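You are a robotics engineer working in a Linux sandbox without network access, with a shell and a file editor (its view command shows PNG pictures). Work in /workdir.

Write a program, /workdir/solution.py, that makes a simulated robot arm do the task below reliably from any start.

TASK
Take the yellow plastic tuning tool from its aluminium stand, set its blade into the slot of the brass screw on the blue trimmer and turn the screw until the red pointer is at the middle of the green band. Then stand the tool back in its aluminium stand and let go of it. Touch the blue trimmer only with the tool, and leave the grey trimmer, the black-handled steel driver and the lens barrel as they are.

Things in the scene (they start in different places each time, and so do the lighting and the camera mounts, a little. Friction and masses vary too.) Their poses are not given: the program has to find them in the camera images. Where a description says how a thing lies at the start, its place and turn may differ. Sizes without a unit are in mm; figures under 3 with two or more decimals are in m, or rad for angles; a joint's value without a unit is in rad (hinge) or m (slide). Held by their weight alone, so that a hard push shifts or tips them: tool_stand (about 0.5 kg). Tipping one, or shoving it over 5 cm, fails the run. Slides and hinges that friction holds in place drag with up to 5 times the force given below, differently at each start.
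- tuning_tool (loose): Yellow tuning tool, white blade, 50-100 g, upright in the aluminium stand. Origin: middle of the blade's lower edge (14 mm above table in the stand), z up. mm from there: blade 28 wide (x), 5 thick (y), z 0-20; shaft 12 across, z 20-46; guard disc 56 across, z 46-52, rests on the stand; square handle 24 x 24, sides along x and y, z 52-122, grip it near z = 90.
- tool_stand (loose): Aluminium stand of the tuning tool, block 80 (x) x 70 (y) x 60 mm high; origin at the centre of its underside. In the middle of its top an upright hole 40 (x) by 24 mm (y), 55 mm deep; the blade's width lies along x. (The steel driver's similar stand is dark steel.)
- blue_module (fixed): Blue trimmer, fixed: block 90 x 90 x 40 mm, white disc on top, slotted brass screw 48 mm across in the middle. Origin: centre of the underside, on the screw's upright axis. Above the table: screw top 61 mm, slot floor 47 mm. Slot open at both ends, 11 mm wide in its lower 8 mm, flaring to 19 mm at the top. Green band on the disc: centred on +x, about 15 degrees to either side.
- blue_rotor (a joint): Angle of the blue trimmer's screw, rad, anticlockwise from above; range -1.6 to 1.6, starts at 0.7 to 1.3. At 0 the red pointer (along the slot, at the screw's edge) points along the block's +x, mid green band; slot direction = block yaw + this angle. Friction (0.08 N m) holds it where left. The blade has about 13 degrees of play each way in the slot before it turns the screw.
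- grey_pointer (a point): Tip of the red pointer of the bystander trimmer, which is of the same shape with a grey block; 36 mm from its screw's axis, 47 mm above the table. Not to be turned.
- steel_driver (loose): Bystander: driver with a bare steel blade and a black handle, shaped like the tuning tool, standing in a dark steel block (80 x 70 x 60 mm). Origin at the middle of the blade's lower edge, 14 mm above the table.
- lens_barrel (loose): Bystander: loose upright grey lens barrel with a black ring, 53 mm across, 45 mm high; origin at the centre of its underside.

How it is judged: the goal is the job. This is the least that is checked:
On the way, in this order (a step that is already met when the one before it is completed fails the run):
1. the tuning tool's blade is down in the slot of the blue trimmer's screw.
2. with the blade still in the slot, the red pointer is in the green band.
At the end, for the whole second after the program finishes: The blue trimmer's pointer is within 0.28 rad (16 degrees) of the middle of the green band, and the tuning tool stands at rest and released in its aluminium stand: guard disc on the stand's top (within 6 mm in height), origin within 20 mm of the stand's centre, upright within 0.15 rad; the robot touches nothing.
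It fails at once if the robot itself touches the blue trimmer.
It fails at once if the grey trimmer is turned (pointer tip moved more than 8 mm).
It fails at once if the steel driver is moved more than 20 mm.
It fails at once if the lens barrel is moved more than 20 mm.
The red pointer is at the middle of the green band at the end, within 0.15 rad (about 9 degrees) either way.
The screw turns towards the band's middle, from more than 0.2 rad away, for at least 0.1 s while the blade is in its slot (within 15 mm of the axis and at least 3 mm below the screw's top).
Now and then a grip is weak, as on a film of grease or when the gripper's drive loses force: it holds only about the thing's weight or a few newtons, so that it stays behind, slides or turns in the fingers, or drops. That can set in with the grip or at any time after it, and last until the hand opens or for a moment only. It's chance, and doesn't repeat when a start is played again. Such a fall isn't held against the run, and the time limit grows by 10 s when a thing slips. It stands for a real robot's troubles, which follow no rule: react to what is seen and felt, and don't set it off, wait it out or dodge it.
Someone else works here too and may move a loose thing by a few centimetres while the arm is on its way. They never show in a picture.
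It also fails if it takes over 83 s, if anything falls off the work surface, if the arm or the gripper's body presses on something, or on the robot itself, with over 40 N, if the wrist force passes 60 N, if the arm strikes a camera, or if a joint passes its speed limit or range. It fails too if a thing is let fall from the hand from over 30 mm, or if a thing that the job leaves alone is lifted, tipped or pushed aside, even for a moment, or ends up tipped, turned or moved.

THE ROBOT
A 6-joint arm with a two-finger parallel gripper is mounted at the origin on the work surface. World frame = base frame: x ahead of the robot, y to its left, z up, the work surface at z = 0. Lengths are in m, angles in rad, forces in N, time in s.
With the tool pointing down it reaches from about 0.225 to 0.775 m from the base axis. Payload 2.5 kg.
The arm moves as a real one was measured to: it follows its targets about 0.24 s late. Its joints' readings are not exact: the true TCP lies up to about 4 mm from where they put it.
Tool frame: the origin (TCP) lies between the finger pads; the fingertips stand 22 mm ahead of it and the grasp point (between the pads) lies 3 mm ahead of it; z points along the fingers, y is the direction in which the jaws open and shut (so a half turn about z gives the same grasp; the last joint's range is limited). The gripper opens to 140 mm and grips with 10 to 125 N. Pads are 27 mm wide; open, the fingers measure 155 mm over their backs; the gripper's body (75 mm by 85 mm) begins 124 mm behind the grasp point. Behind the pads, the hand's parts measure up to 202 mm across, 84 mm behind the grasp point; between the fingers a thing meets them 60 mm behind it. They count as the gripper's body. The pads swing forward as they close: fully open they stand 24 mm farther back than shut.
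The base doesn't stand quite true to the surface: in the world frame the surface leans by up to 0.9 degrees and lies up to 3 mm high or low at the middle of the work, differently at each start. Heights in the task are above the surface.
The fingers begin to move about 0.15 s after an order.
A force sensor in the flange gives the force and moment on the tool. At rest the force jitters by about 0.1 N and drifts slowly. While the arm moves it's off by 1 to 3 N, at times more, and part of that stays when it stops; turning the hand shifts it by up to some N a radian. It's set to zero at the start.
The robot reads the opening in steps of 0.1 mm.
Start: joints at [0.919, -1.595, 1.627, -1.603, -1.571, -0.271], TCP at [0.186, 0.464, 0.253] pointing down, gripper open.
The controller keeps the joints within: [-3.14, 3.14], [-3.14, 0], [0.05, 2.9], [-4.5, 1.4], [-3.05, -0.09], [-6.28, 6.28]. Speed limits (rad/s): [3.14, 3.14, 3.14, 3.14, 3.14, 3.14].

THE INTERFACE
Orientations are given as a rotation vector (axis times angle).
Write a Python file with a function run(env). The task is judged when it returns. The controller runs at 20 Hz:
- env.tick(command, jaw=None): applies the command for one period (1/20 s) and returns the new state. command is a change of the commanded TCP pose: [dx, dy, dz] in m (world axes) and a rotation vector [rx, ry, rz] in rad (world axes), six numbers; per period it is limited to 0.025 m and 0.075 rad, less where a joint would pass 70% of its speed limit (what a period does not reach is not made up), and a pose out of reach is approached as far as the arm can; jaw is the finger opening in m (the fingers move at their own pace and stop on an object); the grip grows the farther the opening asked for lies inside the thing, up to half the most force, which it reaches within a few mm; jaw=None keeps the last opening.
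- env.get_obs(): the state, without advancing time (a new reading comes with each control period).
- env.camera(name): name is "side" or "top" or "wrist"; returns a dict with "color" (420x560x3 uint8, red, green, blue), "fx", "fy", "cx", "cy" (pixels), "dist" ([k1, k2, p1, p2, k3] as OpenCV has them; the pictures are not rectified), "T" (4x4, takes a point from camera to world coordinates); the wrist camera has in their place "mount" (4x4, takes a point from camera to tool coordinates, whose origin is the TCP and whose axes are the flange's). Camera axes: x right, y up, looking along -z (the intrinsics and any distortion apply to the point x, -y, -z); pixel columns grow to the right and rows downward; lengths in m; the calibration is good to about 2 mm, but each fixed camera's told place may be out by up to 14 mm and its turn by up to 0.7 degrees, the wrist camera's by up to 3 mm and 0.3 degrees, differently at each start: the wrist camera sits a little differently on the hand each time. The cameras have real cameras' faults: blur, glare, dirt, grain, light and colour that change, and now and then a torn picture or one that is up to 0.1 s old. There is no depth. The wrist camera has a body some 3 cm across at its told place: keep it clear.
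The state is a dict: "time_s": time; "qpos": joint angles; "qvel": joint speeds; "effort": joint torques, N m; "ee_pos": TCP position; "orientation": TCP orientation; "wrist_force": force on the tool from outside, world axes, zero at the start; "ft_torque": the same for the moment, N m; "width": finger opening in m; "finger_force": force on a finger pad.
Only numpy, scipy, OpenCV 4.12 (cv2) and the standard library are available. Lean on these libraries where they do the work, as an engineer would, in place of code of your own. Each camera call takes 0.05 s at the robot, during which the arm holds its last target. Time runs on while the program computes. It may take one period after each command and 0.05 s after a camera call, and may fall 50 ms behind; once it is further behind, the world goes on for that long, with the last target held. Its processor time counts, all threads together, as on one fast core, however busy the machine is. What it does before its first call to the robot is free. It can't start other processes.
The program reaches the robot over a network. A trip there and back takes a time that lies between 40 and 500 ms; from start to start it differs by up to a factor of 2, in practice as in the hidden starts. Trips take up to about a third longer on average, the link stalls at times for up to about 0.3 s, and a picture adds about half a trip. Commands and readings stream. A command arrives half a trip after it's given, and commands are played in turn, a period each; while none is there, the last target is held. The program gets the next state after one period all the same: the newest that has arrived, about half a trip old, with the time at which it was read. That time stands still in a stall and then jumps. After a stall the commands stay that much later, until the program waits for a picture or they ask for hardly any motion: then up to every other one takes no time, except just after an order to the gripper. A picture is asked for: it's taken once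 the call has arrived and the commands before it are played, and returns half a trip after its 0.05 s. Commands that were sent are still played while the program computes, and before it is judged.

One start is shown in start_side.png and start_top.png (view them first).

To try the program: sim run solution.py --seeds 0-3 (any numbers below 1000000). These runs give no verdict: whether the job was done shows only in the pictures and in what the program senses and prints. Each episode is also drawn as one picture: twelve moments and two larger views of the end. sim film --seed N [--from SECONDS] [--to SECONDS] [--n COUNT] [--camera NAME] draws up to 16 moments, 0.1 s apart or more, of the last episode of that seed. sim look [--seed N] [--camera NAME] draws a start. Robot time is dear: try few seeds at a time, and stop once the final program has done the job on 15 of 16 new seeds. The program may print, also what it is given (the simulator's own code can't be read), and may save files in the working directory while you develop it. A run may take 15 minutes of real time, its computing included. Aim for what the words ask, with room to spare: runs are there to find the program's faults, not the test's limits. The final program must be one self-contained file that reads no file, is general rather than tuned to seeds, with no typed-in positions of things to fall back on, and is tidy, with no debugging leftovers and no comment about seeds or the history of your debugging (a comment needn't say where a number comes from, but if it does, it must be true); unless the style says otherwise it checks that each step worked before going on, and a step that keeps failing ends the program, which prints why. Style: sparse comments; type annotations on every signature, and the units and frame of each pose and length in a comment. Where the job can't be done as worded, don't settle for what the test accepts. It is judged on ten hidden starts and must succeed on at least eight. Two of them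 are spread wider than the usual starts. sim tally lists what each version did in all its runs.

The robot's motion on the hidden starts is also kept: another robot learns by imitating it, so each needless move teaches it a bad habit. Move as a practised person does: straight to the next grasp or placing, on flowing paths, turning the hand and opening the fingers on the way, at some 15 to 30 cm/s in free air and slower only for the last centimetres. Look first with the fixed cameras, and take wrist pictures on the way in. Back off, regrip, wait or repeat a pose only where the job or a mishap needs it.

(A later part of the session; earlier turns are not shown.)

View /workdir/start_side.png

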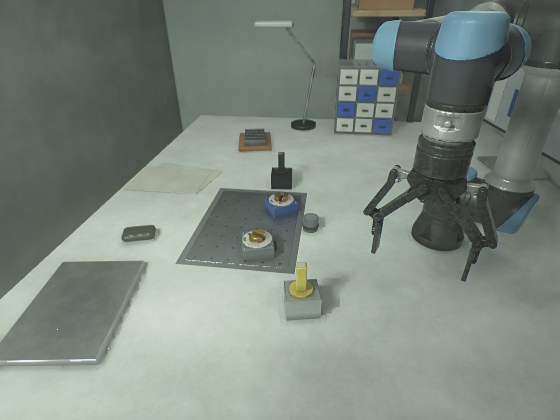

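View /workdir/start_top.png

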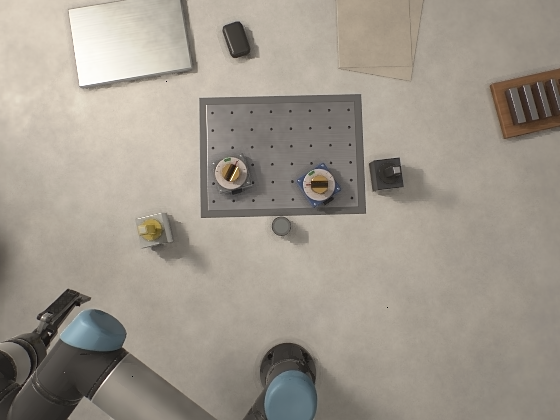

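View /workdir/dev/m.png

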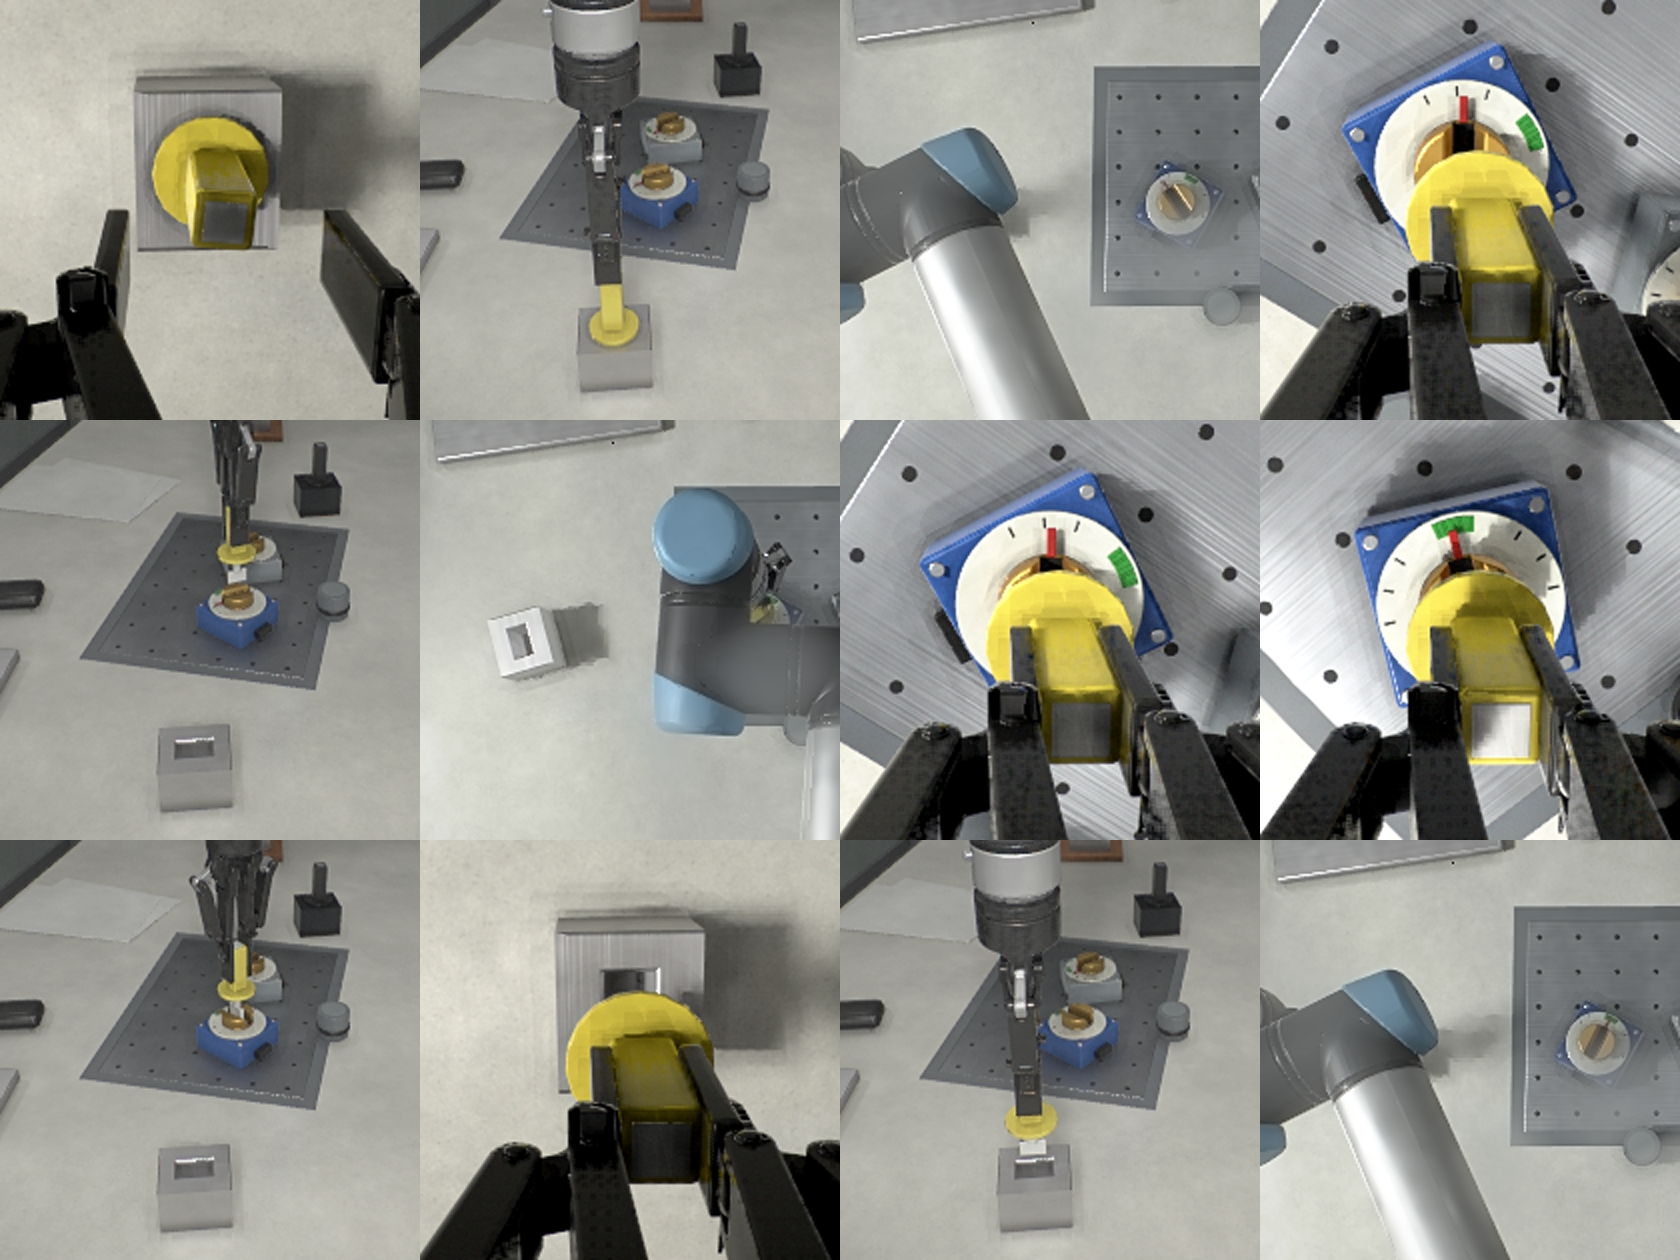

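```bash
cd /workdir; cat > solution.py <<'E'
"""Turn the blue trimmer's screw to the green band with the yellow tuning tool.

One Kalman filter matches the outlines of the things, and of the arm's blue joint caps, in the
pictures. The caps calibrate the fixed cameras, so the job goes on if the wrist picture is dark.

Lengths are in m, angles in rad, forces in N. A pose is a 4x4 matrix that takes points of its
thing to the world frame unless a comment names another. "Hand" is the TCP frame, "tool" the
tuning tool and "dial" the blue trimmer.
"""
import copy
from dataclasses import dataclass
from typing import Any, Callable, Iterator, Optional

import cv2
import numpy as np
from numpy.lib.stride_tricks import sliding_window_view
from scipy.linalg import block_diag
from scipy.spatial.transform import Rotation

Array = np.ndarray
EX, EY, EZ = np.eye(3)


# ---------------------------------------------------------------- geometry

def pose(position: Any = (0, 0, 0), turn: Any = (0, 0, 0)) -> Array:
    """Pose from a position (m) and a rotation vector (rad), both in the parent frame."""
    out = np.eye(4)
    out[:3, :3] = cv2.Rodrigues(np.asarray(turn, float))[0]
    out[:3, 3] = position
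    return out


def axes(position: Any, z: Array, x: Array) -> Array:
    """Pose from a position (m) and two of its axes, all in the parent frame."""
    out = pose(position)
    out[:3, :3] = np.column_stack([x, np.cross(z, x), z])
    return out


def apply(frame: Array, points: Any) -> Array:
    return np.asarray(points) @ frame[:3, :3].T + frame[:3, 3]


def turn_between(start: Array, goal: Array) -> Array:
    """Rotation vector (rad, world) from one world pose to another."""
    return Rotation.from_matrix(goal[:3, :3] @ start[:3, :3].T).as_rotvec()


def box(x: tuple, y: tuple, z: tuple) -> Array:
    return np.array([(a, b, c) for a in x for b in y for c in z], float)


RING = np.linspace(0, 2 * np.pi, 32, endpoint=False)  # rad


def drum(radius: float, *heights: float) -> Array:
    return np.array([(radius * np.cos(a), radius * np.sin(a), z) for z in heights for a in RING])


# Denavit-Hartenberg rows: angle offset (rad), d (m), a (m), twist (rad).
DH = ((np.pi, 0.1625, 0, np.pi / 2), (0, 0, -0.425, 0), (0, 0, -0.392, 0),
      (0, 0.134, 0, np.pi / 2), (0, 0.1, 0, -np.pi / 2), (-np.pi / 2, 0.3214, 0, 0))


def link_poses(joints: Array) -> list[Array]:
    """World poses of the six links; the last is the hand."""
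    frames, frame = [], np.eye(4)
    for q, (offset, d, a, twist) in zip(joints, DH):
        c, s, ct, st = np.cos(q + offset), np.sin(q + offset), np.cos(twist), np.sin(twist)
        frame = frame @ np.array([[c, -s * ct, s * st, a * c], [s, c * ct, -c * st, a * s],
                                  [0, st, ct, d], [0, 0, 0, 1]])
        frames.append(frame)
    return frames


# ---------------------------------------------------------------- shapes

# Tints: weights on white-balanced red, green and blue that rise on entering a part of that colour.
YELLOW, LEMON = (0.3, 0.7, -1.0), (-1.0, 2.0, -1.0)
BLUE, DEEP_BLUE, CYAN = (-1.0, 0.0, 1.0), (0.0, -1.0, 1.0), (-2.0, 2.4, -0.4)
GREEN, RED, WHITE = (-1.0, 1.6, -0.6), (1.0, -1.7, 0.7), (0.6, 0.3, -0.2)
GREY = (0.3, 0.5, 0.2)  # a grey part may be lighter or darker than what is round it


@dataclass
class Part:
    """A convex piece of a thing, matched in pictures by its outline."""
    points: Array  # m, frame of the thing
    tint: tuple
    hidden_by: tuple = ()  # corner sets (m, frame of the thing) that lie in front of it
    rim: int = 0  # so many of the first points form a rim that shows on its near side only


def cap(shape: tuple, height: float) -> list[Part]:
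    """A joint's blue cap, its top at height (m); z along the joint, x towards the next link."""
    waves = np.cos(np.outer(RING, (0, 1, 2)))
    radii, depths = waves @ np.array(shape[0::2]).T, waves @ np.array(shape[1::2]).T
    rings = [np.column_stack([r * np.cos(RING), r * np.sin(RING), height - depth])
             for r, depth in zip(radii.T, depths.T)]
    return [Part(np.vstack(rings), CYAN, rim=len(RING))]


# Cosine series (m) of the radius and the depth of a cap's rim, shoulder and top; fitted to pictures.
SMALL_CAP = ((0.039, 0.0004, 0), (0.033, -0.0152, 0), (0.0362, 0.0021, 0), (0.0068, 0, 0),
             (0.0293, 0.0039, 0), (0, 0, 0))
LARGE_CAP = ((0.0599, 0, 0), (0.0322, -0.0268, -0.0003), (0.0536, 0, -0.0029), (0.0125, 0, 0),
             (0.045, 0.0145, 0), (0, 0, 0))
# Link, pose in the link's frame and shape of each cap.
CAPS = ((4, axes(0, -EZ, EY), cap(SMALL_CAP, 0.0564)),
        (3, axes(0, -EZ, -EY), cap(SMALL_CAP, 0.0556)),
        (2, axes((0, 0, 0.007), -EZ, EX), cap(SMALL_CAP, 0.056)),
        (0, axes(0, EY, EZ), cap(LARGE_CAP, 0.066)),
        (1, axes((0, 0, 0.138), EZ, EX), cap(LARGE_CAP, 0.0678)),
        (1, axes((0.425, 0, 0.138), EZ, -EX), cap(LARGE_CAP, 0.0656)))

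BLADE = box((-0.014, 0.014), (-0.0025, 0.0025), (0, 0.02))  # m, tool frame
SHAFT, GUARD = drum(0.006, 0.02, 0.046), drum(0.028, 0.046, 0.052)  # m, tool frame
HANDLE = box((-0.012, 0.012), (-0.012, 0.012), (0.052, 0.122))  # m, tool frame
TOOL = [Part(GUARD, YELLOW, (HANDLE,)), Part(HANDLE, YELLOW, (GUARD,))]

STAND_TOP, TOOL_IN_STAND = 0.06, 0.014  # m above the table
BLOCK = box((-0.04, 0.04), (-0.035, 0.035), (0, STAND_TOP))  # m, stand frame
LID, HOLE = BLOCK[1::2], box((-0.02, 0.02), (-0.012, 0.012), (STAND_TOP,))  # m, stand frame
STOOD_TOOL = (HANDLE + TOOL_IN_STAND * EZ, GUARD + TOOL_IN_STAND * EZ)  # m, stand frame
FULL_STAND = [Part(LID, GREY, STOOD_TOOL), Part(BLOCK, GREY, (LID, *STOOD_TOOL))]
EMPTY_STAND = [Part(LID, GREY), Part(BLOCK, GREY, (LID,)), Part(HOLE, GREY)]

SCREW_TOP, SLOT_FLOOR, FACE_TOP = 0.061, 0.047, 0.042  # m above the table
SCREW, FACE = drum(0.024, FACE_TOP, SCREW_TOP), drum(0.044, 0.04, FACE_TOP)  # m, dial frame
DIAL = [Part(FACE, WHITE, (SCREW,)),
        Part(box((-0.045, 0.045), (-0.045, 0.045), (0, 0.04)), BLUE, (FACE, SCREW)),
        Part(box((0.033, 0.041), (-0.0093, 0.0093), (FACE_TOP,)), GREEN, (SCREW,))]

BARREL, WRIST_1, WRIST_2 = drum(0.045, -0.38, -0.12), drum(0.042, -0.05, 0.134), drum(0.042, -0.056, 0.1)
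FOREARM = apply(axes((0, 0, 0.007), EX, EY), drum(0.043, 0, 0.392))  # m, each in its link's frame


def finger_hulls(width: float) -> list[Array]:
    """Corner sets (m, hand frame) that enclose the fingers opened to width (m)."""
    swing, half = 0.024 * (width / 0.14) ** 2, width / 2
    hulls = []
    for side in (-1, 1):
        pad = box((-0.014, 0.014), (side * half, side * (half + 0.009)), (-0.045 - swing, 0.022 - swing))
        knuckle = box((-0.018, 0.018), (side * half, side * (half + 0.032)), (-0.04 - swing,))
        elbow = box((-0.02, 0.02), (side * 0.005, side * (0.065 + half / 2)), (-0.125,))
        hulls += [pad, np.vstack([knuckle, elbow])]
    return hulls


# ---------------------------------------------------------------- pictures

class View:
    """A picture with its camera's told calibration and the arm's state when it was taken."""

    def __init__(self, name: str, shot: dict, state: dict) -> None:
        self.name, self.state = name, state
        self.focal, self.centre = np.array([shot["fx"], shot["fy"]]), np.array([shot["cx"], shot["cy"]])
        self.dist = np.asarray(shot["dist"], float)
        # Camera pose with OpenCV's axes: in the hand frame for the wrist, else in the world.
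        self.told = np.asarray(shot["mount" if name == "wrist" else "T"]) @ np.diag([1.0, -1, -1, 1])
        horizon = len(shot["color"]) // 3 if name == "side" else 0
        table = shot["color"][horizon::6, ::6].reshape(-1, 3).astype(np.float32)
        light = table.sum(1)
        low, high = np.percentile(light, (55, 90))
        white = table[(light >= low) & (light <= high)].mean(0)
        self.level = float(white.min())
        self.image = shot["color"].astype(np.float32) / np.maximum(white, 8)
        self.size = np.array(self.image.shape[1::-1])
        self.channels: dict[tuple, Array] = {}

    def channel(self, tint: tuple) -> Array:
        if tint not in self.channels:
            self.channels[tint] = cv2.GaussianBlur(cv2.transform(self.image, np.float32([tint])), (0, 0), 0.7)
        return self.channels[tint]

    def sample(self, tint: tuple, pixels: Array) -> Array:
        grid = pixels.reshape(len(pixels), -1, 2).astype(np.float32)
        values = cv2.remap(self.channel(tint), grid, None, cv2.INTER_LINEAR, borderMode=cv2.BORDER_REPLICATE)
        return values.reshape(pixels.shape[:-1])

    def project(self, points: Array) -> Array:
        """Pixels of points (m, camera frame)."""
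        depth = np.maximum(points[..., 2], 0.02)
        x, y = (points[..., 0] / depth).clip(-1.1, 1.1), (points[..., 1] / depth).clip(-1.1, 1.1)
        k1, k2, p1, p2, k3 = self.dist
        r2 = x * x + y * y
        scale = 1 + r2 * (k1 + r2 * (k2 + r2 * k3))
        bent = (x * scale + 2 * p1 * x * y + p2 * (r2 + 2 * x * x),
                y * scale + 2 * p2 * x * y + p1 * (r2 + 2 * y * y))
        return np.stack(bent, -1) * self.focal + self.centre


def hull_of(pixels: Array) -> tuple[Array, Array, Array]:
    """Indices of the hull's corners, and the outward normals and lengths (pixels) of its sides."""
    order = cv2.convexHull(pixels.astype(np.float32), returnPoints=False)[:, 0]
    sides = pixels[np.roll(order, -1)] - pixels[order]
    lengths = np.maximum(np.hypot(*sides.T), 1e-9)
    return order, sides[:, ::-1] * (1, -1) / lengths[:, None], lengths


def uncovered(pixels: Array, view: View, covers: list[Array]) -> Array:
    """Which pixels lie in the picture and clear of the hulls of covers (pixels)."""
    clear = ((pixels > 3) & (pixels < view.size - 4)).all(1)
    for corners in covers:
        if (corners.min(0) < pixels.max(0) + 1).all() and (corners.max(0) > pixels.min(0) - 1).all():
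            order, normals, _ = hull_of(corners)
            clear &= (pixels @ normals.T - (corners[order] * normals).sum(1)).max(1) > 1
    return clear


@dataclass
class Outline:
    """Visible points of a part's outline."""
    tint: tuple
    points: Array  # m, frame of the thing
    pixels: Array
    normals: Array  # outward, in the picture


def outlines(parts: list[Part], view: View, relative: Array, covers: list[Array]) -> list[Outline]:
    """What shows of parts at the pose relative (camera frame) behind covers (pixels)."""
    found = []
    for part in parts:
        order, normals, lengths = hull_of(view.project(apply(relative, part.points)))
        ends = np.cumsum(lengths)
        along = np.linspace(0, ends[-1], int(np.clip(ends[-1] / 1.5, 8, 64)), endpoint=False) + 0.4
        side = np.minimum(np.searchsorted(ends, along), len(ends) - 1)
        left = ((ends[side] - along) / lengths[side])[:, None]
        first, second = order[side], np.roll(order, -1)[side]
        points = part.points[first] * left + part.points[second] * (1 - left)
        seen = apply(relative, points)
        pixels = view.project(seen)
        keep = uncovered(pixels, view, covers + [view.project(apply(relative, p)) for p in part.hidden_by])
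        if part.rim:
            facing = (points * (1, 1, 0) + 0.01 * EZ) @ relative[:3, :3].T
            keep &= (np.maximum(first, second) >= part.rim) | ((facing * seen).sum(1) < 0)
        if keep.any():
            found.append(Outline(part.tint, points[keep], pixels[keep], normals[side][keep]))
    return found


CONTRAST = 0.05  # of the table's brightness: a step of this size counts as half an edge


def best_shift(lines: list[Outline], view: View, reach: int) -> tuple[float, Array]:
    """Score and shift (pixels) of the outlines' best match within reach (pixels); near is preferred."""
    span = 2 * reach + 1
    total = np.zeros((span, span), np.float32)
    for line in lines:
        corner = np.floor(line.pixels.min(0)).astype(int) - reach - 1
        size = np.ceil(line.pixels.max(0)).astype(int) + reach + 3 - corner
        patch = cv2.getRectSubPix(view.channel(line.tint), size.tolist(), (corner + (size - 1) / 2).tolist())
        u, v = (np.rint(line.pixels).astype(int) - corner - reach).T
        down, right = (sliding_window_view(2 * slope, (span, span))[v, u] for slope in np.gradient(patch))
        nx, ny = line.normals.T.astype(np.float32)[:, :, None, None]
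        across = -(right * nx + down * ny)
        step = np.maximum((np.abs(across) if line.tint == GREY else across) - np.abs(right * ny - down * nx), 0)
        total += (step / (step + CONTRAST)).sum(0)
    near = np.exp(-(np.arange(-reach, reach + 1) / 6) ** 2)
    _, peak, _, place = cv2.minMaxLoc(total * (1 + 0.15 * np.outer(near, near)))
    return peak / max(sum(len(line.pixels) for line in lines), 1), np.array(place, float) - reach


def edge_offsets(line: Outline, view: View) -> tuple[Array, Array]:
    """How far outward (pixels) the edge lies from each point of an outline, and how clear it is."""
    steps = np.arange(-3, 3.1, 0.25)
    normals = line.normals[:, None, None]
    beside = np.array([-0.8, 0, 0.8])[:, None] * normals[..., ::-1] * (1, -1)
    profile = view.sample(line.tint, line.pixels[:, None, None] + steps[:, None, None] * normals + beside).mean(2)
    fall, steps = profile[:, :-6] - profile[:, 6:], steps[3:-3]
    fall = np.abs(fall) if line.tint == GREY else fall
    peak = (fall * (1 - (steps / 5) ** 2)).argmax(1)
    inner = peak.clip(2, len(steps) - 3)
    before, top, after = (fall[np.arange(len(peak)), inner + k] for k in (-2, 0, 2))
    nudge = (0.25 * (after - before) / np.maximum(2 * top - before - after, 1e-6)).clip(-0.5, 0.5)
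    clear = np.where((peak == inner) & (top > 0), top ** 2 / (top ** 2 + CONTRAST ** 2), 0)
    return steps[inner] + nudge, clear


# ---------------------------------------------------------------- estimation

# Slices of the estimated state. Cameras: error of place (m) and turn (rad) in the camera's frame.
CAMERA = {"top": slice(0, 6), "side": slice(6, 12), "wrist": slice(12, 18)}
JOINTS = slice(18, 24)  # rad, true less read
AGE = slice(24, 25)  # s by which the picture at hand is older than its arm state
TABLE = slice(25, 28)  # height (m, world) at MID_REACH, slopes along world x and y
DIAL_AT = slice(28, 31)  # x, y (m) and yaw (rad), world
STAND_AT, STAND_YAW = slice(31, 34), slice(33, 34)  # x, y (m) and yaw (rad), world
STOOD = slice(34, 37)  # x, y (m) and yaw (rad) of the tool in the stand's frame
HELD = slice(37, 43)  # shift (m) and turn (rad) of the tool about the grasp point, hand axes

MID_REACH = np.array([0.5, 0.0])  # m, world
GRASP_POINT = np.array([0, 0, 0.003])  # m, hand frame
UPRIGHT_GRIP = pose((0, 0, 0.09), (np.pi, 0, 0))  # tool from the grasp point, hand axes
Placer = Callable[[Array, list], Array]  # a thing's world pose from the state and the link poses


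def on_table(x: Array, place: Array) -> Array:
    height, along_x, along_y = x[TABLE]
    z = height + (place[:2] - MID_REACH) @ (along_x, along_y)
    return pose((*place[:2], z), (along_y, -along_x, 0)) @ pose(turn=place[2] * EZ)


def dial_pose(x: Array, links: Optional[list] = None) -> Array:
    return on_table(x, x[DIAL_AT])


def stand_pose(x: Array, links: Optional[list] = None) -> Array:
    return on_table(x, x[STAND_AT])


def stood_pose(x: Array, links: Optional[list] = None) -> Array:
    return stand_pose(x) @ pose((*x[STOOD][:2], TOOL_IN_STAND), x[STOOD][2] * EZ)


def world_pose(x: Array, links: Optional[list] = None) -> Array:
    return np.eye(4)


class Scene:
    """Kalman filter over the things' poses and the errors of the cameras and the joints."""

    def __init__(self) -> None:
        fixed, wrist = [0.008] * 3 + [0.007] * 3, [0.0018] * 3 + [0.003] * 3
        spread = fixed + fixed + wrist + [0.002] * 6 + [0.08] + [0.002, 0.008, 0.008] + [0.02] * 15
        self.x, self.cov = np.zeros(len(spread)), np.diag(np.square(spread))
        self.grip: Optional[Array] = None  # held tool from the grasp point, hand axes

    def reset(self, part: slice, spread: Any, mean: Any = None) -> None:
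        self.cov[part, :] = self.cov[:, part] = 0
        self.loosen(part, spread)
        if mean is not None:
            self.x[part] = mean

    def loosen(self, part: slice, spread: Any) -> None:
        self.cov[part, part] += np.diag(np.square(spread))

    def slopes(self, function: Callable[[Array], Array]) -> Array:
        base = function(self.x)
        return np.array([function(self.x + step) - base for step in 1e-5 * np.eye(len(self.x))]) / 1e-5

    def update(self, rows: Array, misses: Array, noise: Array) -> tuple[Array, Array]:
        gain = np.linalg.solve(rows @ self.cov @ rows.T + noise, rows @ self.cov).T
        cov = self.cov - gain @ rows @ self.cov
        return self.x + gain @ misses, (cov + cov.T) / 2

    def in_hand(self, x: Array) -> Array:
        """Pose of the held tool in the hand frame."""
        return pose(GRASP_POINT + x[HELD][:3], x[HELD][3:]) @ self.grip

    def held_pose(self, x: Array, links: list) -> Array:
        return links[5] @ self.in_hand(x)

    def take_hold(self, grip: Array, place: Placer, joints: Array) -> None:
        """The fingers centre the tool between them and leave it where it was along the pads."""
        def gap(x: Array) -> Array:
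            hand = link_poses(joints + x[JOINTS])[5]
            middle = apply(np.linalg.solve(hand, place(x, [])), np.linalg.inv(grip)[:3, 3])
            return (middle - GRASP_POINT - x[HELD][:3])[::2]

        self.grip = grip
        self.reset(HELD, (0.02, 0.0003, 0.02, 0.003, 0.012, 0.01), 0)
        self.x, self.cov = self.update(self.slopes(gap).T, -gap(self.x), np.diag([0.001, 0.0005]) ** 2)

    def links(self, x: Array, view: View) -> list[Array]:
        return link_poses(view.state["qpos"] + x[JOINTS] - view.state["qvel"] * x[AGE])

    def relative(self, place: Placer, view: View, x: Optional[Array] = None) -> Array:
        """Pose of a thing in the camera's frame."""
        x = self.x if x is None else x
        links, error = self.links(x, view), x[CAMERA[view.name]]
        told = links[5] @ view.told if view.name == "wrist" else view.told
        return np.linalg.solve(told @ pose(error[:3], error[3:]), place(x, links))

    def covers(self, view: View, with_tool: bool = True) -> list[Array]:
        """Corners (pixels) of the pieces of the arm, and of the tool that it holds."""
        links = self.links(self.x, view)
        hulls = [apply(links[5], points) for points in finger_hulls(view.state["width"])]
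        if view.name != "wrist":
            hulls += map(apply, (links[5], links[3], links[2], links[2]), (BARREL, WRIST_2, WRIST_1, FOREARM))
        if with_tool and self.grip is not None:
            hulls += [apply(self.held_pose(self.x, links), points) for points in (BLADE, SHAFT, GUARD, HANDLE)]
        world = self.relative(world_pose, view)
        return [view.project(apply(world, points)) for points in hulls]

    def fit(self, parts: list[Part], place: Placer, view: View, covers: Optional[list] = None,
            reach: int = 60, need: float = 0.33) -> bool:
        """Correct the state by a thing's outline, sought within reach (pixels), if it is found."""
        covers = self.covers(view) if covers is None else covers
        relative = self.relative(place, view)
        lines = outlines(parts, view, relative, covers)
        if sum(len(line.points) for line in lines) < 20:
            return False
        slopes = self.slopes(lambda x: self.relative(place, view, x))

        def motion(points: Array) -> Array:
            """Pixels per unit of state, shaped (state, point, 2)."""
            seen = apply(relative, points)
            moves = points @ slopes[:, :3, :3].transpose(0, 2, 1) + slopes[:, None, :3, 3]
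            return (view.project(seen + 1e-5 * moves) - view.project(seen)) / 1e-5

        middle = motion(np.vstack([line.points for line in lines]).mean(0, keepdims=True))[:, 0].T
        doubt = middle @ self.cov @ middle.T + 0.5 * np.eye(2)
        shift = best_shift(lines, view, int(min(3 * np.sqrt(np.linalg.eigvalsh(doubt)[1]) + 1, reach)))[1]
        x, cov = self.update(middle, shift, 0.5 * np.eye(2))
        for tolerance in (2.0, 1.5, 1.0, 1.0):  # pixels
            relative = self.relative(place, view, x)
            lines = outlines(parts, view, relative, covers)
            if sum(len(line.points) for line in lines) < 15:
                return False
            offsets, clear = map(np.concatenate, zip(*(edge_offsets(line, view) for line in lines)))
            normals = np.vstack([line.normals for line in lines])
            rows = np.einsum("spk,pk->ps", motion(np.vstack([line.points for line in lines])), normals)
            # The whole outline may seem shifted, and each part swollen or shrunk, by part of a pixel.
            member = block_diag(*(np.ones((len(line.points), 1)) for line in lines))
            swell = member @ np.clip([np.median(offsets[own > 0]) for own in member.T], -0.5, 0.5)
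            weight = clear / (1 + ((offsets - swell) / tolerance) ** 2) ** 2
            bias = np.hstack([0.2 * normals, 0.4 * member])
            noise = np.diag(0.6 ** 2 / np.maximum(weight, 1e-6)) + bias @ bias.T
            x, cov = self.update(rows, offsets + rows @ (x - self.x), noise)
        self.quality = weight.mean()
        if weight.mean() < need or shift @ np.linalg.solve(doubt, shift) > 20:
            return False
        self.x, self.cov = x, cov
        return True

    def calibrate(self, view: View) -> int:
        """Correct a fixed camera's pose by the arm's caps; returns how many were found."""
        return sum(self.fit(parts, lambda x, links: links[link] @ offset, view, covers=[], need=0.4)
                   for link, offset, parts in CAPS)

    def colour_map(self, view: View, tint: tuple, places: Array, probes: Array) -> Array:
        """Mean tint at probes (m, world axes) round each of places (m, world)."""
        pixels = view.project(apply(self.relative(world_pose, view), places[:, None] + probes))
        inside = ((pixels > 0) & (pixels < view.size - 1)).all(2)
        return (np.maximum(view.sample(tint, pixels), 0) * inside).mean(1)

    def strongest(self, *cues: tuple[View, tuple, Array]) -> Array:
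        """The place (m, world) within reach that best shows each cue's tint at its probes."""
        x, y = np.mgrid[0.1:0.8:0.012, -0.7:0.7:0.012].reshape(2, -1)
        places = np.column_stack([x, y, 0 * x])[(np.hypot(x, y) > 0.25) & (np.hypot(x, y) < 0.8)]
        maps = [self.colour_map(view, tint, places, probes) for view, tint, probes in cues]
        return places[np.prod([m + 0.15 * m.max() for m in maps], axis=0).argmax()]

    def swept(self, view: View, tint: tuple, points: Array, angles: Array) -> Array:
        """Tint at points (m, dial frame) turned about the screw's axis by each of angles (rad)."""
        c, s = np.cos(angles)[:, None], np.sin(angles)[:, None]
        x, y, z = points.T
        turned = np.stack([c * x - s * y, s * x + c * y, z + 0 * c], -1)
        return view.sample(tint, view.project(apply(self.relative(dial_pose, view), turned)))

    def find_dial(self, top: View, side: View) -> bool:
        guess = self.strongest((top, DEEP_BLUE, drum(0.051, 0.04)[::2]), (side, DEEP_BLUE, drum(0.035, 0.015)[::4]),
                               (top, YELLOW, drum(0.016, SCREW_TOP)[::4]))
        self.reset(DIAL_AT, (0.05, 0.05, 0.05), guess)
        trial = copy.deepcopy(self)
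        if not trial.fit(DIAL[:1], dial_pose, top, reach=10):
            return False
        yaws = np.arange(-np.pi, np.pi, 0.02)
        band = box((0.037,), (-0.008, -0.004, 0, 0.004, 0.008), (FACE_TOP,))
        corners = np.vstack([box((-r, r), (-r, r), (0.04,)) for r in (0.034, 0.043)])
        score = trial.swept(top, GREEN, band, yaws).mean(1) + trial.swept(top, BLUE, corners, yaws).mean(1)
        self.x[DIAL_AT] = *trial.x[DIAL_AT][:2], yaws[score.argmax()]
        found = self.fit(DIAL, dial_pose, top, reach=2)
        self.fit(DIAL, dial_pose, side)
        return found

    def find_tool(self, top: View, side: View) -> bool:
        guess = self.strongest((top, LEMON, drum(0.02, 0.066)[::4]),
                               (side, LEMON, box((0,), (0,), (0.07, 0.085, 0.1, 0.115, 0.13))))
        self.reset(STAND_AT, (0.05, 0.05, 0.3), guess)
        self.reset(STOOD, (0.001, 0.001, 0.02), 0)
        if not any([self.fit(TOOL, stood_pose, view, reach=10) for view in (top, side)]):
            return False
        self.scan_stand(FULL_STAND, [top, side], np.arange(-1.55, 1.56, 0.1), 1)
        return any([self.fit(FULL_STAND, stand_pose, view, need=0.25) for view in (top, side)])

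    def scan_stand(self, parts: list[Part], views: list[View], turns: Array, reach: int) -> None:
        """Turn the stand by that of turns (rad) at which it matches best within reach (pixels)."""
        scores = np.zeros(len(turns))
        for view in views:
            covers, relative = self.covers(view), self.relative(stand_pose, view)
            scores += [best_shift(outlines(parts, view, relative @ pose(turn=turn * EZ), covers), view, reach)[0]
                       for turn in turns]
        self.reset(STAND_YAW, (0.06,), self.x[STAND_YAW] + turns[scores.argmax()])

    def track_stand(self, view: View, full: bool) -> bool:
        """Find the stand, with or without the tool in it, even if someone has moved it."""
        parts, place = (TOOL, stood_pose) if full else (EMPTY_STAND, stand_pose)
        reach = int(0.06 * view.focal[0] / self.relative(stand_pose, view)[2, 3])
        free = copy.deepcopy(self)
        free.loosen(STAND_AT, (0.03, 0.03, 0.1))
        trial = copy.deepcopy(free)
        found = trial.fit(parts, place, view, reach=reach)
        if found and np.hypot(*(trial.x - self.x)[STAND_AT][:2]) < 0.007:
            if not self.fit(parts, place, view):
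                self.x, self.cov = trial.x, trial.cov
        else:
            turns = np.arange(-0.5, 0.51, 0.1)
            if not full:
                free.scan_stand(parts, [view], turns, reach)
                trial, found = free, free.fit(parts, place, view, reach=reach, need=0.4)
            elif found:
                trial.scan_stand(FULL_STAND, [view], turns, 2)
            if not found:
                return False
            print("The stand has been moved.")
            self.x, self.cov = trial.x, trial.cov
        if full:
            self.fit(FULL_STAND, stand_pose, view)
        return True

    def track_held(self, view: View) -> Optional[float]:
        """Find the tool in the fingers; returns how far (m) its blade has slipped, None if unseen."""
        covers = self.covers(view, with_tool=False)
        trial = copy.deepcopy(self)
        trial.loosen(HELD, (0.003, 0, 0.015, 0, 0.1, 0))
        if not trial.fit(TOOL, self.held_pose, view, covers):
            return None
        slip = float(np.linalg.norm((self.in_hand(trial.x) - self.in_hand(self.x))[:3, 3]))
        self.raw_slip = slip
        if slip < 0.005 and self.fit(TOOL, self.held_pose, view, covers):
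            return 0.0
        self.x, self.cov = trial.x, trial.cov
        return slip

    def slot_angle(self, view: View) -> Optional[float]:
        """The screw's angle (rad, dial frame) by the stripe of its slot; None if it is hidden."""
        rim = view.project(apply(self.relative(dial_pose, view), SCREW))
        if not uncovered(rim, view, self.covers(view)).all():
            return None
        angles = np.arange(-1.4, 1.7, 0.02)
        grid = box(np.linspace(-0.014, 0.014, 11), np.linspace(-0.012, 0.012, 17), (0.055,))
        across = self.swept(view, GREY, grid, angles).reshape(len(angles), 11, 17).mean(1)
        score = (np.diff(across) ** 2).sum(1)
        return float(angles[score.argmax()]) if score.max() > 4 * np.median(score) else None

    def pointer_angle(self, view: View, near: float) -> Optional[float]:
        """The screw's angle (rad, dial frame) by its red pointer; None if it isn't made out."""
        angles = near + np.arange(-0.7, 0.7, 0.01)
        needle = box(np.linspace(0.027, 0.035, 5), (-0.001, 0.001), (SLOT_FLOOR,))
        red = np.maximum(self.swept(view, RED, needle, angles), 0).mean(1)
        if red.max() - np.median(red) < 0.1:
            return None
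        weight = np.maximum(red - 0.6 * red.max(), 0) * (np.abs(angles - angles[red.argmax()]) < 0.15)
        return float(weight @ angles / weight.sum())


# ---------------------------------------------------------------- motion

PERIOD = 0.05  # s
CRUISE, CLIMB, CREEP = 0.28, 0.2, 0.009  # m/s; at CREEP a contact is felt before it presses hard
SPIN = 1.1  # rad/s
Stop = Optional[Callable[[], bool]]


def progress(*stages: tuple[float, float], ramp: int = 9) -> Array:
    """Share of a move done after each period, for stages of (distance, speed), ramped smoothly."""
    steps = []
    for distance, speed in stages:
        count = max(int(np.ceil(abs(distance) / speed / PERIOD)), 1)
        steps += [max(abs(distance), 1e-9) / count] * count
    done = np.cumsum(np.convolve(steps, np.hanning(ramp + 2)[1:-1]))
    return done / done[-1]


def timed(done: Array, first: int, count: int) -> Array:
    """A move's shares over count periods if it begins with period first."""
    return np.interp(np.arange(count) - first, np.arange(len(done)), done, left=0)


class Arm:
    """Streams targets to the robot. Poses here are world poses as the joint readings put them."""

    def __init__(self, env: Any) -> None:
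        self.env = env
        self.state = env.get_obs()
        self.target = self.hand()

    def hand(self) -> Array:
        return pose(self.state["ee_pos"], self.state["orientation"])

    def step(self, target: Optional[Array] = None, jaw: Optional[float] = None) -> None:
        target = self.target if target is None else target
        command = np.r_[target[:3, 3] - self.target[:3, 3], turn_between(self.target, target)]
        self.state, self.target = self.env.tick(command, jaw), target

    def wait(self, limit: float, done: Stop = None, jaw: Optional[float] = None) -> bool:
        """Hold the target for up to limit (s); True if done came about."""
        for _ in range(round(limit / PERIOD)):
            self.step(jaw=jaw)
            if done and done():
                return True
        return False

    def follow(self, goal: Array, across: Array, heights: Array, jaw: Optional[float], stop: Stop) -> bool:
        """Turn and move level by the shares across, at heights (m, world); False if stopped."""
        start, turn = self.target, turn_between(self.target, goal)
        for share, z in zip(across, heights):
            target = pose(turn=share * turn) @ start
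            target[:3, 3] = *(start[:2, 3] + share * (goal[:2, 3] - start[:2, 3])), z
            self.step(target, jaw)
            if stop and stop():
                return False
        return True

    def line(self, goal: Array, speed: float, ramp: int = 9, stop: Stop = None) -> bool:
        way = goal[:3, 3] - self.target[:3, 3]
        angle = np.linalg.norm(turn_between(self.target, goal))
        done = progress((max(np.linalg.norm(way), angle * speed / SPIN), speed), ramp=ramp)
        return self.follow(goal, done, self.target[2, 3] + done * way[2], None, stop)

    def sink(self, goal: Array, stages: list[tuple[float, float]], stop: Stop = None) -> bool:
        """Line up and go down to goal; each stage is (height over goal at its end in m, speed)."""
        drop = self.target[2, 3] - goal[2, 3]
        marks = np.minimum([drop] + [height for height, _ in stages], drop)
        done = progress(*zip(-np.diff(marks), (speed for _, speed in stages)), ramp=7)
        aside = np.linalg.norm(goal[:2, 3] - self.target[:2, 3])
        angle = np.linalg.norm(turn_between(self.target, goal))
        over = progress((max(aside, angle * CLIMB / SPIN), CLIMB), ramp=5)
        first = len(over) - 5
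        count = first + len(done)
        return self.follow(goal, timed(over, 0, count), self.target[2, 3] - drop * timed(done, first, count),
                           None, stop)

    def arc(self, goal: Array, height: float, clear: float, jaw: Optional[float] = None, stop: Stop = None) -> bool:
        """Go to goal by way of height (m, world), setting off level once risen by clear (m)."""
        z = self.target[2, 3]
        rise = max(height - z, 0.0)
        fall = z + rise - goal[2, 3]
        distance = np.linalg.norm(goal[:2, 3] - self.target[:2, 3])
        angle = np.linalg.norm(turn_between(self.target, goal))
        up, down = progress((rise, CLIMB)), progress((fall, CLIMB))
        over = progress((max(distance, angle * CRUISE / SPIN), CRUISE))
        set_off = max(int(np.searchsorted(up * rise, min(clear, rise))) - 1, 0)
        descent = max(set_off + int(np.searchsorted(over * distance, distance - 0.05)) - 3, len(up) - 8)
        count = max(set_off + len(over), descent + len(down))
        heights = z + rise * timed(up, 0, count) - fall * timed(down, descent, count)
        return self.follow(goal, timed(over, set_off, count), heights, jaw, stop)

    def brake(self, last: Array) -> None:
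        """Come smoothly to rest from the motion between the target last and the present one."""
        shift, turn = self.target[:3, 3] - last[:3, 3], turn_between(last, self.target)
        for share in (0.8, 0.6, 0.4, 0.2):
            target = pose(turn=share * turn) @ self.target
            target[:3, 3] = self.target[:3, 3] + share * shift
            self.step(target)


# ---------------------------------------------------------------- the job

OPEN, SHUT = 0.07, 0.015  # m, finger openings asked for
CARRY, HOVER, SEATED = 0.15, 0.1, 0.0505  # m, blade's edge above the table
ABOVE_GRASP = 0.075  # m, at which the fingertips clear the handle
PLAY = 0.23  # rad by which the blade leads the slot that it drives
TURN_RATE = 0.7  # rad/s
GIVE = 0.00035  # m/s by which the blade yields sideways per N
LEVER = 0.41  # m from the force sensor to the blade
CENTRED, ACCEPTED = 0.05, 0.1  # rad off the band's middle: while in the slot, and once out of it
DARK = 12  # grey levels of the table below which a picture is of no use
TRIES = 3


class Failure(Exception):
    """A step that keeps failing."""


class Dropped(Exception):
    """The tool is no longer between the fingers."""


class Job:
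    def __init__(self, env: Any) -> None:
        self.env, self.arm, self.scene = env, Arm(env), Scene()
        self.wrist_dark = False
        self.rotor = 0.0  # rad, dial frame: the screw's angle as last seen or turned
        self.rotor_seen = False
        self.unsure_grip = False
        self.idle = np.zeros(6)  # force (N) and moment (N m) with nothing touched, world axes

    # ------------------------------------------------------------ sensing

    def take(self, name: str) -> View:
        shot = self.env.camera(name)
        self.arm.state = self.env.get_obs()
        view = View(name, shot, self.arm.state)
        self.scene.reset(AGE, (0.08,), 0.08)
        if name == "wrist":
            self.wrist_dark = view.level < DARK
        else:
            self.scene.calibrate(view)
        return view

    def views(self, *fixed: str) -> Iterator[View]:
        """Pictures for as long as they are wanted: the wrist's if it has light, then the fixed ones."""
        self.arm.wait(0.2)
        for _ in range(2):
            if not self.wrist_dark:
                view = self.take("wrist")
                if not self.wrist_dark:
                    yield view
            yield from map(self.take, fixed)

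    def tare(self) -> None:
        self.idle = np.r_[self.arm.state["wrist_force"], self.arm.state["ft_torque"]]

    def push(self) -> Array:
        """Force on the blade (N, world); its level part comes from the moment, which drifts less."""
        moment = self.arm.state["ft_torque"] - self.idle[3:]
        return np.array([-moment[1] / LEVER, moment[0] / LEVER, self.arm.state["wrist_force"][2] - self.idle[2]])

    def blocked(self) -> bool:
        self.check_grip()
        return self.push()[2] > 6

    def check_grip(self) -> bool:
        """Raises Dropped on empty fingers; True once the grip has been felt to weaken."""
        if self.arm.state["width"] < 0.019:
            raise Dropped
        if self.arm.state["finger_force"] < 25 or self.arm.state["width"] > 0.027:
            self.unsure_grip = True
        return self.unsure_grip

    def reading_error(self) -> Array:
        """Takes true world poses near the hand to the poses that the joint readings give them."""
        joints = self.arm.state["qpos"]
        return link_poses(joints)[5] @ np.linalg.inv(link_poses(joints + self.scene.x[JOINTS])[5])

    def hand_for(self, tool: Array) -> Array:
        """The hand target that puts the held tool at a world pose."""
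        return self.reading_error() @ tool @ np.linalg.inv(self.scene.in_hand(self.scene.x))

    def in_slot(self, height: float, angle: float) -> Array:
        """Hand target for the blade at height (m above the table) and angle (rad, dial frame)."""
        return self.hand_for(dial_pose(self.scene.x) @ pose(height * EZ, angle * EZ))

    def in_stand(self, height: float) -> Array:
        """Hand target for the blade in line with the hole, at height (m above the table)."""
        return self.hand_for(stand_pose(self.scene.x) @ pose(height * EZ))

    def blade_height(self, place: Placer) -> float:
        """Height (m) of the blade's edge in the frame of a thing."""
        links = link_poses(self.arm.state["qpos"] + self.scene.x[JOINTS])
        return np.linalg.solve(place(self.scene.x, links), self.scene.held_pose(self.scene.x, links))[2, 3]

    def see_held(self, view: View) -> bool:
        slip = self.scene.track_held(view)
        if slip:
            print(f"The tool has slipped {slip * 1000:.0f} mm in the fingers.")
            self.unsure_grip = True
        return slip is not None

    # ------------------------------------------------------------ steps

    def survey(self) -> None:
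        for _ in range(TRIES):
            self.scene = Scene()
            top, side = self.take("top"), self.take("side")
            if self.scene.find_dial(top, side) and self.scene.find_tool(top, side):
                rotor = self.scene.slot_angle(top)
                if rotor is not None and rotor > 0.4:
                    self.rotor, self.rotor_seen = rotor, True
                    return
        raise Failure("the fixed cameras don't show the tool and the blue trimmer's slot")

    def close_on(self, grip: Array, place: Placer) -> bool:
        def firm() -> bool:
            return self.arm.state["finger_force"] > 40 and 0.02 < self.arm.state["width"] < 0.027

        self.arm.wait(0.1)
        if not self.arm.wait(1.5, firm, jaw=SHUT):
            self.arm.wait(1.0, lambda: self.arm.state["width"] > OPEN - 0.01, jaw=OPEN)
            return False
        self.scene.take_hold(grip, place, self.arm.state["qpos"])
        self.unsure_grip = False
        return True

    def pick_from_stand(self) -> None:
        def grasp(above: float) -> Array:
            tool = stood_pose(self.scene.x) @ pose(above * EZ)
            return self.reading_error() @ tool @ np.linalg.inv(pose(GRASP_POINT) @ UPRIGHT_GRIP)

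        for _ in range(TRIES):
            above = grasp(ABOVE_GRASP)
            self.arm.arc(above, above[2, 3], ABOVE_GRASP, jaw=OPEN)
            seen = False
            for view in self.views("side", "top"):
                seen |= self.scene.track_stand(view, full=True)
                if seen and view.name != "side":
                    break
            if not seen:
                raise Dropped
            self.arm.sink(grasp(0), [(0, 0.15)])
            if self.close_on(UPRIGHT_GRIP, stood_pose):
                return
            print("No firm grip on the tool; trying again.")
        raise Failure("the fingers get no firm grip on the tool")

    def carry(self, goal: Array, clear: float, stop: Stop) -> bool:
        """Take the tool over everything to the hand target goal, first straight up by clear (m)."""
        trail = [self.arm.target]

        def watch() -> bool:
            trail.append(self.arm.target)
            return stop()

        try:
            if self.arm.arc(goal, goal[2, 3] + CARRY - HOVER, clear, stop=watch):
                return True
        except Dropped:
            self.arm.brake(trail[-2])
            raise
        self.arm.brake(trail[-2])
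        return False

    def look_at_dial(self) -> None:
        held = dial = False
        for view in self.views("side"):
            held |= self.see_held(view)
            if self.scene.fit(DIAL, dial_pose, view):
                dial = True
                seen = self.scene.pointer_angle(view, self.rotor) if view.name == "wrist" else None
                self.rotor = self.rotor if seen is None else seen
            if held and (dial or view.name == "side"):
                break
        self.check_grip()
        self.unsure_grip |= not held

    def insert(self) -> Optional[Array]:
        """Set the blade into the slot; returns the shift (m, world) from the estimate that it took."""
        shift = np.zeros(3)
        self.tare()
        for _ in range(TRIES):
            stages = [(SCREW_TOP + 0.002 - SEATED, 0.12), (0, CREEP)]
            if self.arm.sink(pose(shift) @ self.in_slot(SEATED, self.rotor), stages, self.blocked):
                return shift
            height, push = self.blade_height(dial_pose), self.push() * (1, 1, 0)
            if height < SLOT_FLOOR + 0.006:
                shift[2] = height + 0.003 - SEATED
                self.arm.line(pose(shift) @ self.in_slot(SEATED, self.rotor), 0.1, ramp=1)
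                return shift
            self.arm.line(pose(shift) @ self.in_slot(max(height, SCREW_TOP) + 0.005, self.rotor), CLIMB, ramp=1)
            self.arm.wait(1.0, lambda: self.push()[2] < 3)
            if np.linalg.norm(push) < 1.5:
                break
            shift += 0.003 * push / np.linalg.norm(push)
        return None

    def twist(self, start: float, end: float, shift: Array) -> bool:
        """Turn the blade (rad, dial frame), yielding sideways by shift (m, world); True if resisted."""
        felt = []
        done = progress((end - start, TURN_RATE))
        for share in timed(done, 0, len(done) + 6):
            push = self.push() * (1, 1, 0)
            shift += (GIVE * push).clip(-0.004, 0.004) * PERIOD
            self.arm.step(pose(shift) @ self.in_slot(SEATED, start + share * (end - start)))
            felt.append(abs(self.arm.state["ft_torque"][2] - self.idle[5]) + 0.014 * np.linalg.norm(push))
            if self.check_grip() or np.linalg.norm(push) > 35:
                return False
        return np.median(felt[-10:]) > 0.04

    def adjust(self) -> None:
        """Take the tool to the screw and turn it; ends with the blade still there or above it."""
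        if not self.carry(self.in_slot(HOVER, self.rotor), STAND_TOP - TOOL_IN_STAND + 0.005, self.check_grip):
            return
        self.look_at_dial()
        if self.unsure_grip:
            return
        shift = self.insert()
        if shift is None:
            print("The blade doesn't go into the slot.")
            self.scene.loosen(DIAL_AT, (0.004, 0.004, 0.02))
            self.rotor_seen, self.unsure_grip = False, True
            return
        blade = self.rotor
        for _ in range(TRIES):
            lead = -np.sign(self.rotor) * PLAY
            end = lead if blade == self.rotor or lead * blade < 0 else blade - self.rotor
            turned = self.twist(blade, end, shift)
            blade, self.rotor_seen = end, False
            if self.unsure_grip or (self.wrist_dark and not turned):
                return
            self.rotor = 0.0 if turned else self.rotor
            if not self.wrist_dark:
                view = self.take("wrist")
                seen = self.scene.pointer_angle(view, blade) if self.scene.fit(DIAL, dial_pose, view) else None
                if seen is not None:
                    self.rotor, self.rotor_seen = seen, True
            if not self.rotor_seen or abs(self.rotor) < CENTRED:
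                break
        self.arm.line(pose(shift) @ self.in_slot(SEATED, blade - lead / 2), CLIMB, ramp=3)

    def look_at_stand(self) -> None:
        held = stand = False
        for view in self.views("side", "top"):
            held |= self.see_held(view)
            stand |= self.scene.track_stand(view, full=False)
            if view.name == "top" and not self.rotor_seen:
                seen = self.scene.slot_angle(view)
                if seen is not None:
                    self.rotor, self.rotor_seen = seen, True
            if held and stand and (self.rotor_seen or view.name == "top"):
                return
        self.check_grip()

    def bring_back(self) -> None:
        self.carry(self.in_stand(HOVER), SCREW_TOP - SEATED + 0.01, lambda: self.check_grip() and False)
        self.look_at_stand()

    def stand_tool(self) -> None:
        entry = STAND_TOP - TOOL_IN_STAND
        stages = [(entry + 0.002, 0.12), (entry - 0.005, CREEP), (0.004, 0.08), (0, CREEP)]
        for _ in range(TRIES):
            self.tare()
            if not self.arm.sink(self.in_stand(TOOL_IN_STAND), stages, self.blocked):
                height = self.blade_height(stand_pose)
                if height > TOOL_IN_STAND + 0.012:
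                    print("The blade doesn't go into the stand.")
                    self.arm.line(self.in_stand(HOVER), CLIMB, ramp=3)
                    self.scene.loosen(STAND_AT, (0.005, 0.005, 0.05))
                    self.look_at_stand()
                    continue
                self.arm.line(self.in_stand(height), CLIMB, ramp=1)
            self.arm.wait(0.15)
            if not self.arm.wait(1.5, lambda: self.arm.state["width"] > 0.035, jaw=OPEN):
                raise Failure("the fingers don't open")
            self.scene.grip = None
            self.scene.reset(STOOD, (0.003, 0.003, 0.05), 0)
            return
        raise Failure("the tool doesn't go back into its stand")

    def leave(self) -> None:
        """Draw the fingers off the handle and see that the tool stands in its stand."""
        self.arm.line(self.arm.target @ pose(-ABOVE_GRASP * EZ), CLIMB)
        if not any(self.scene.track_stand(view, full=True) for view in self.views("side", "top")):
            raise Dropped

    def recover(self) -> None:
        self.scene.grip = None

    def run(self) -> None:
        self.survey()
        for _ in range(2 * TRIES):
            try:
                if self.scene.grip is None:
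                    self.pick_from_stand()
                if abs(self.rotor) > ACCEPTED:
                    self.adjust()
                self.bring_back()
                if abs(self.rotor) <= ACCEPTED or self.unsure_grip:
                    self.stand_tool()
                if abs(self.rotor) <= ACCEPTED:
                    self.leave()
                    how = f"seen {self.rotor:+.2f} rad off" if self.rotor_seen else "turned by feel to"
                    print(f"Done: pointer {how} the band's middle, tool back in its stand.")
                    return
            except Dropped:
                print("The tool is out of the fingers.")
                self.recover()
        raise Failure("the screw isn't set after several tries")


def run(env: Any) -> None:
    try:
        Job(env).run()
    except Failure as failure:
        print(f"Stopped: {failure}.")
E
cat > dev/trace.py <<'E'


def _wrap(cls,name,fmt):
    f=getattr(cls,name)
    def g(self,*a,**k):
        r=f(self,*a,**k); fmt(self,r,*a,**k); return r
    setattr(cls,name,g)
def _mm(v): return np.round(np.asarray(v)*1e3,1).tolist()
for _n in ('survey','pick_from_stand','look_at_dial','insert','twist','adjust','look_at_stand','stand_tool','leave'):
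    _wrap(Job,_n,lambda s,r,*a,_n=_n,**k:print('  [%s] t=%.1f i=%d rotor=%.3f'%(_n,s.arm.state['time_s'],len(getattr(s.env,'log',[])),s.rotor),'' if r is None else r if np.ndim(r)==0 else _mm(r),*([_mm(a[2]),s.push().round(1)] if _n=='twist' else [_mm(stand_pose(s.scene.x)[:3,3]),_mm(dial_pose(s.scene.x)[:3,3])] if _n in('survey','pick_from_stand','look_at_dial','look_at_stand') else [])))
_wrap(Scene,'track_held',lambda s,r,v:print('     held',v.name,r,'raw %.1f'%(getattr(s,'raw_slip',0)*1e3),_mm(s.x[HELD])))
_wrap(Scene,'track_stand',lambda s,r,v,full:print('     stand',v.name,'lvl %d'%v.level,r,'q %.2f'%s.quality,_mm(s.x[STAND_AT])))
E
cat > dev/go.sh <<'E'
#!/bin/bash
# go.sh seeds [extra file]
for s in $1; do (cat solution.py dev/trace.py $2 dev/logger.py | sed "s#f='/workdir/data/r_.*#f='/workdir/data/s_%s.pkl'%_TAG#"; echo "_TAG='$s$3'") > dev/run.py; sim run dev/run.py --seeds $s; done
E
chmod +x dev/go.sh; dev/go.sh "2 5"
```

```text
seed 2: ran (22.3 s, 0.39 s of it while the program computed)
  peaks (forces smoothed over 0.04 s; joint_speed as a share of its limit): {'wrist_N': 6.52, 'joint_speed': 0.26}
  printed:
      [survey] t=0.5 i=0 rotor=0.820  [490.9, -302.6, -4.0] [648.7, 74.6, -0.0]
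         stand wrist lvl 139 True q 0.52 [489.9, -302.9, -60.4]
      [pick_from_stand] t=6.3 i=106 rotor=0.820  [489.9, -302.9, -6.2] [648.4, 74.5, -1.7]
         held wrist 0.0 raw 2.9 [0.0, 0.0, 1.3, -0.2, -15.7, -1.6]
      [look_at_dial] t=9.2 i=159 rotor=0.771  [490.5, -302.2, -6.5] [648.2, 75.2, -1.3]
      [insert] t=11.2 i=200 rotor=0.771 [0.0, 0.0, 0.0]
      [twist] t=13.4 i=243 rotor=0.771 True [0.1, -0.1, 0.0] [ 0.6 -0.5 -0.2]
      [adjust] t=13.9 i=248 rotor=0.031 
         held wrist 0.0 raw 1.3 [-0.2, -0.1, 1.6, 0.4, -14.7, -2.4]
         stand wrist lvl 142 True q 0.45 [490.2, -302.1, -61.0]
      [look_at_stand] t=16.7 i=298 rotor=0.031  [490.2, -302.1, -6.4] [648.0, 75.1, -0.7]
      [stand_tool] t=19.6 i=356 rotor=0.031 
         stand wrist lvl 140 True q 0.53 [490.2, -302.1, -60.3]
      [leave] t=20.9 i=376 rotor=0.031 
    Done: pointer seen +0.03 rad off the band's middle, tool back in its stand.
    /workdir/data/s_2.pkl
seed 2 drawn, picture: /workdir/pics/film_5_2.png
1 run
seed 5: ran (21.79 s, 0.66 s of it while the program computed)
  peaks (forces smoothed over 0.04 s; joint_speed as a share of its limit): {'wrist_N': 5.35, 'joint_speed': 0.34}
  printed:
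      [survey] t=0.5 i=0 rotor=0.720  [614.3, 264.5, 1.0] [592.3, -120.0, -1.4]
         stand side lvl 225 True q 0.57 [614.5, 265.1, -59.3]
         stand top lvl 217 False q 0.52 [615.1, 264.5, -59.4]
      [pick_from_stand] t=5.8 i=81 rotor=0.720  [615.1, 264.5, -0.5] [593.1, -121.0, -2.7]
         held side 0.0 raw 1.2 [-0.9, 0.0, 0.1, -0.0, 0.9, 0.1]
      [look_at_dial] t=8.6 i=132 rotor=0.720  [614.9, 265.0, 0.3] [593.1, -120.4, -2.6]
      [insert] t=10.7 i=173 rotor=0.720 [0.0, 0.0, 0.0]
      [twist] t=12.8 i=215 rotor=0.720 True [-0.6, 0.6, 0.0] [-0.3 -1.3 -1.6]
      [adjust] t=13.1 i=220 rotor=0.000 
         held side 0.0 raw 2.2 [-0.6, 0.0, -0.1, -0.2, -2.1, 0.3]
         stand side lvl 211 True q 0.60 [614.6, 265.3, -61.3]
         held top None raw 2.2 [-0.5, 0.0, 0.1, -0.2, -2.3, 0.3]
         stand top lvl 218 False q 0.52 [614.7, 265.1, -61.3]
      [look_at_stand] t=16.1 i=268 rotor=0.060  [614.7, 265.1, -0.1] [593.0, -120.4, -2.7]
      [stand_tool] t=19.1 i=327 rotor=0.060 
         stand side lvl 224 True q 0.57 [614.7, 265.1, -60.9]
      [leave] t=20.4 i=347 rotor=0.060 
    Done: pointer seen +0.06 rad off the band's middle, tool back in its stand.
    /workdir/data/s_5.pkl
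seed 5 drawn, picture: /workdir/pics/film_6_5.png
1 run
```

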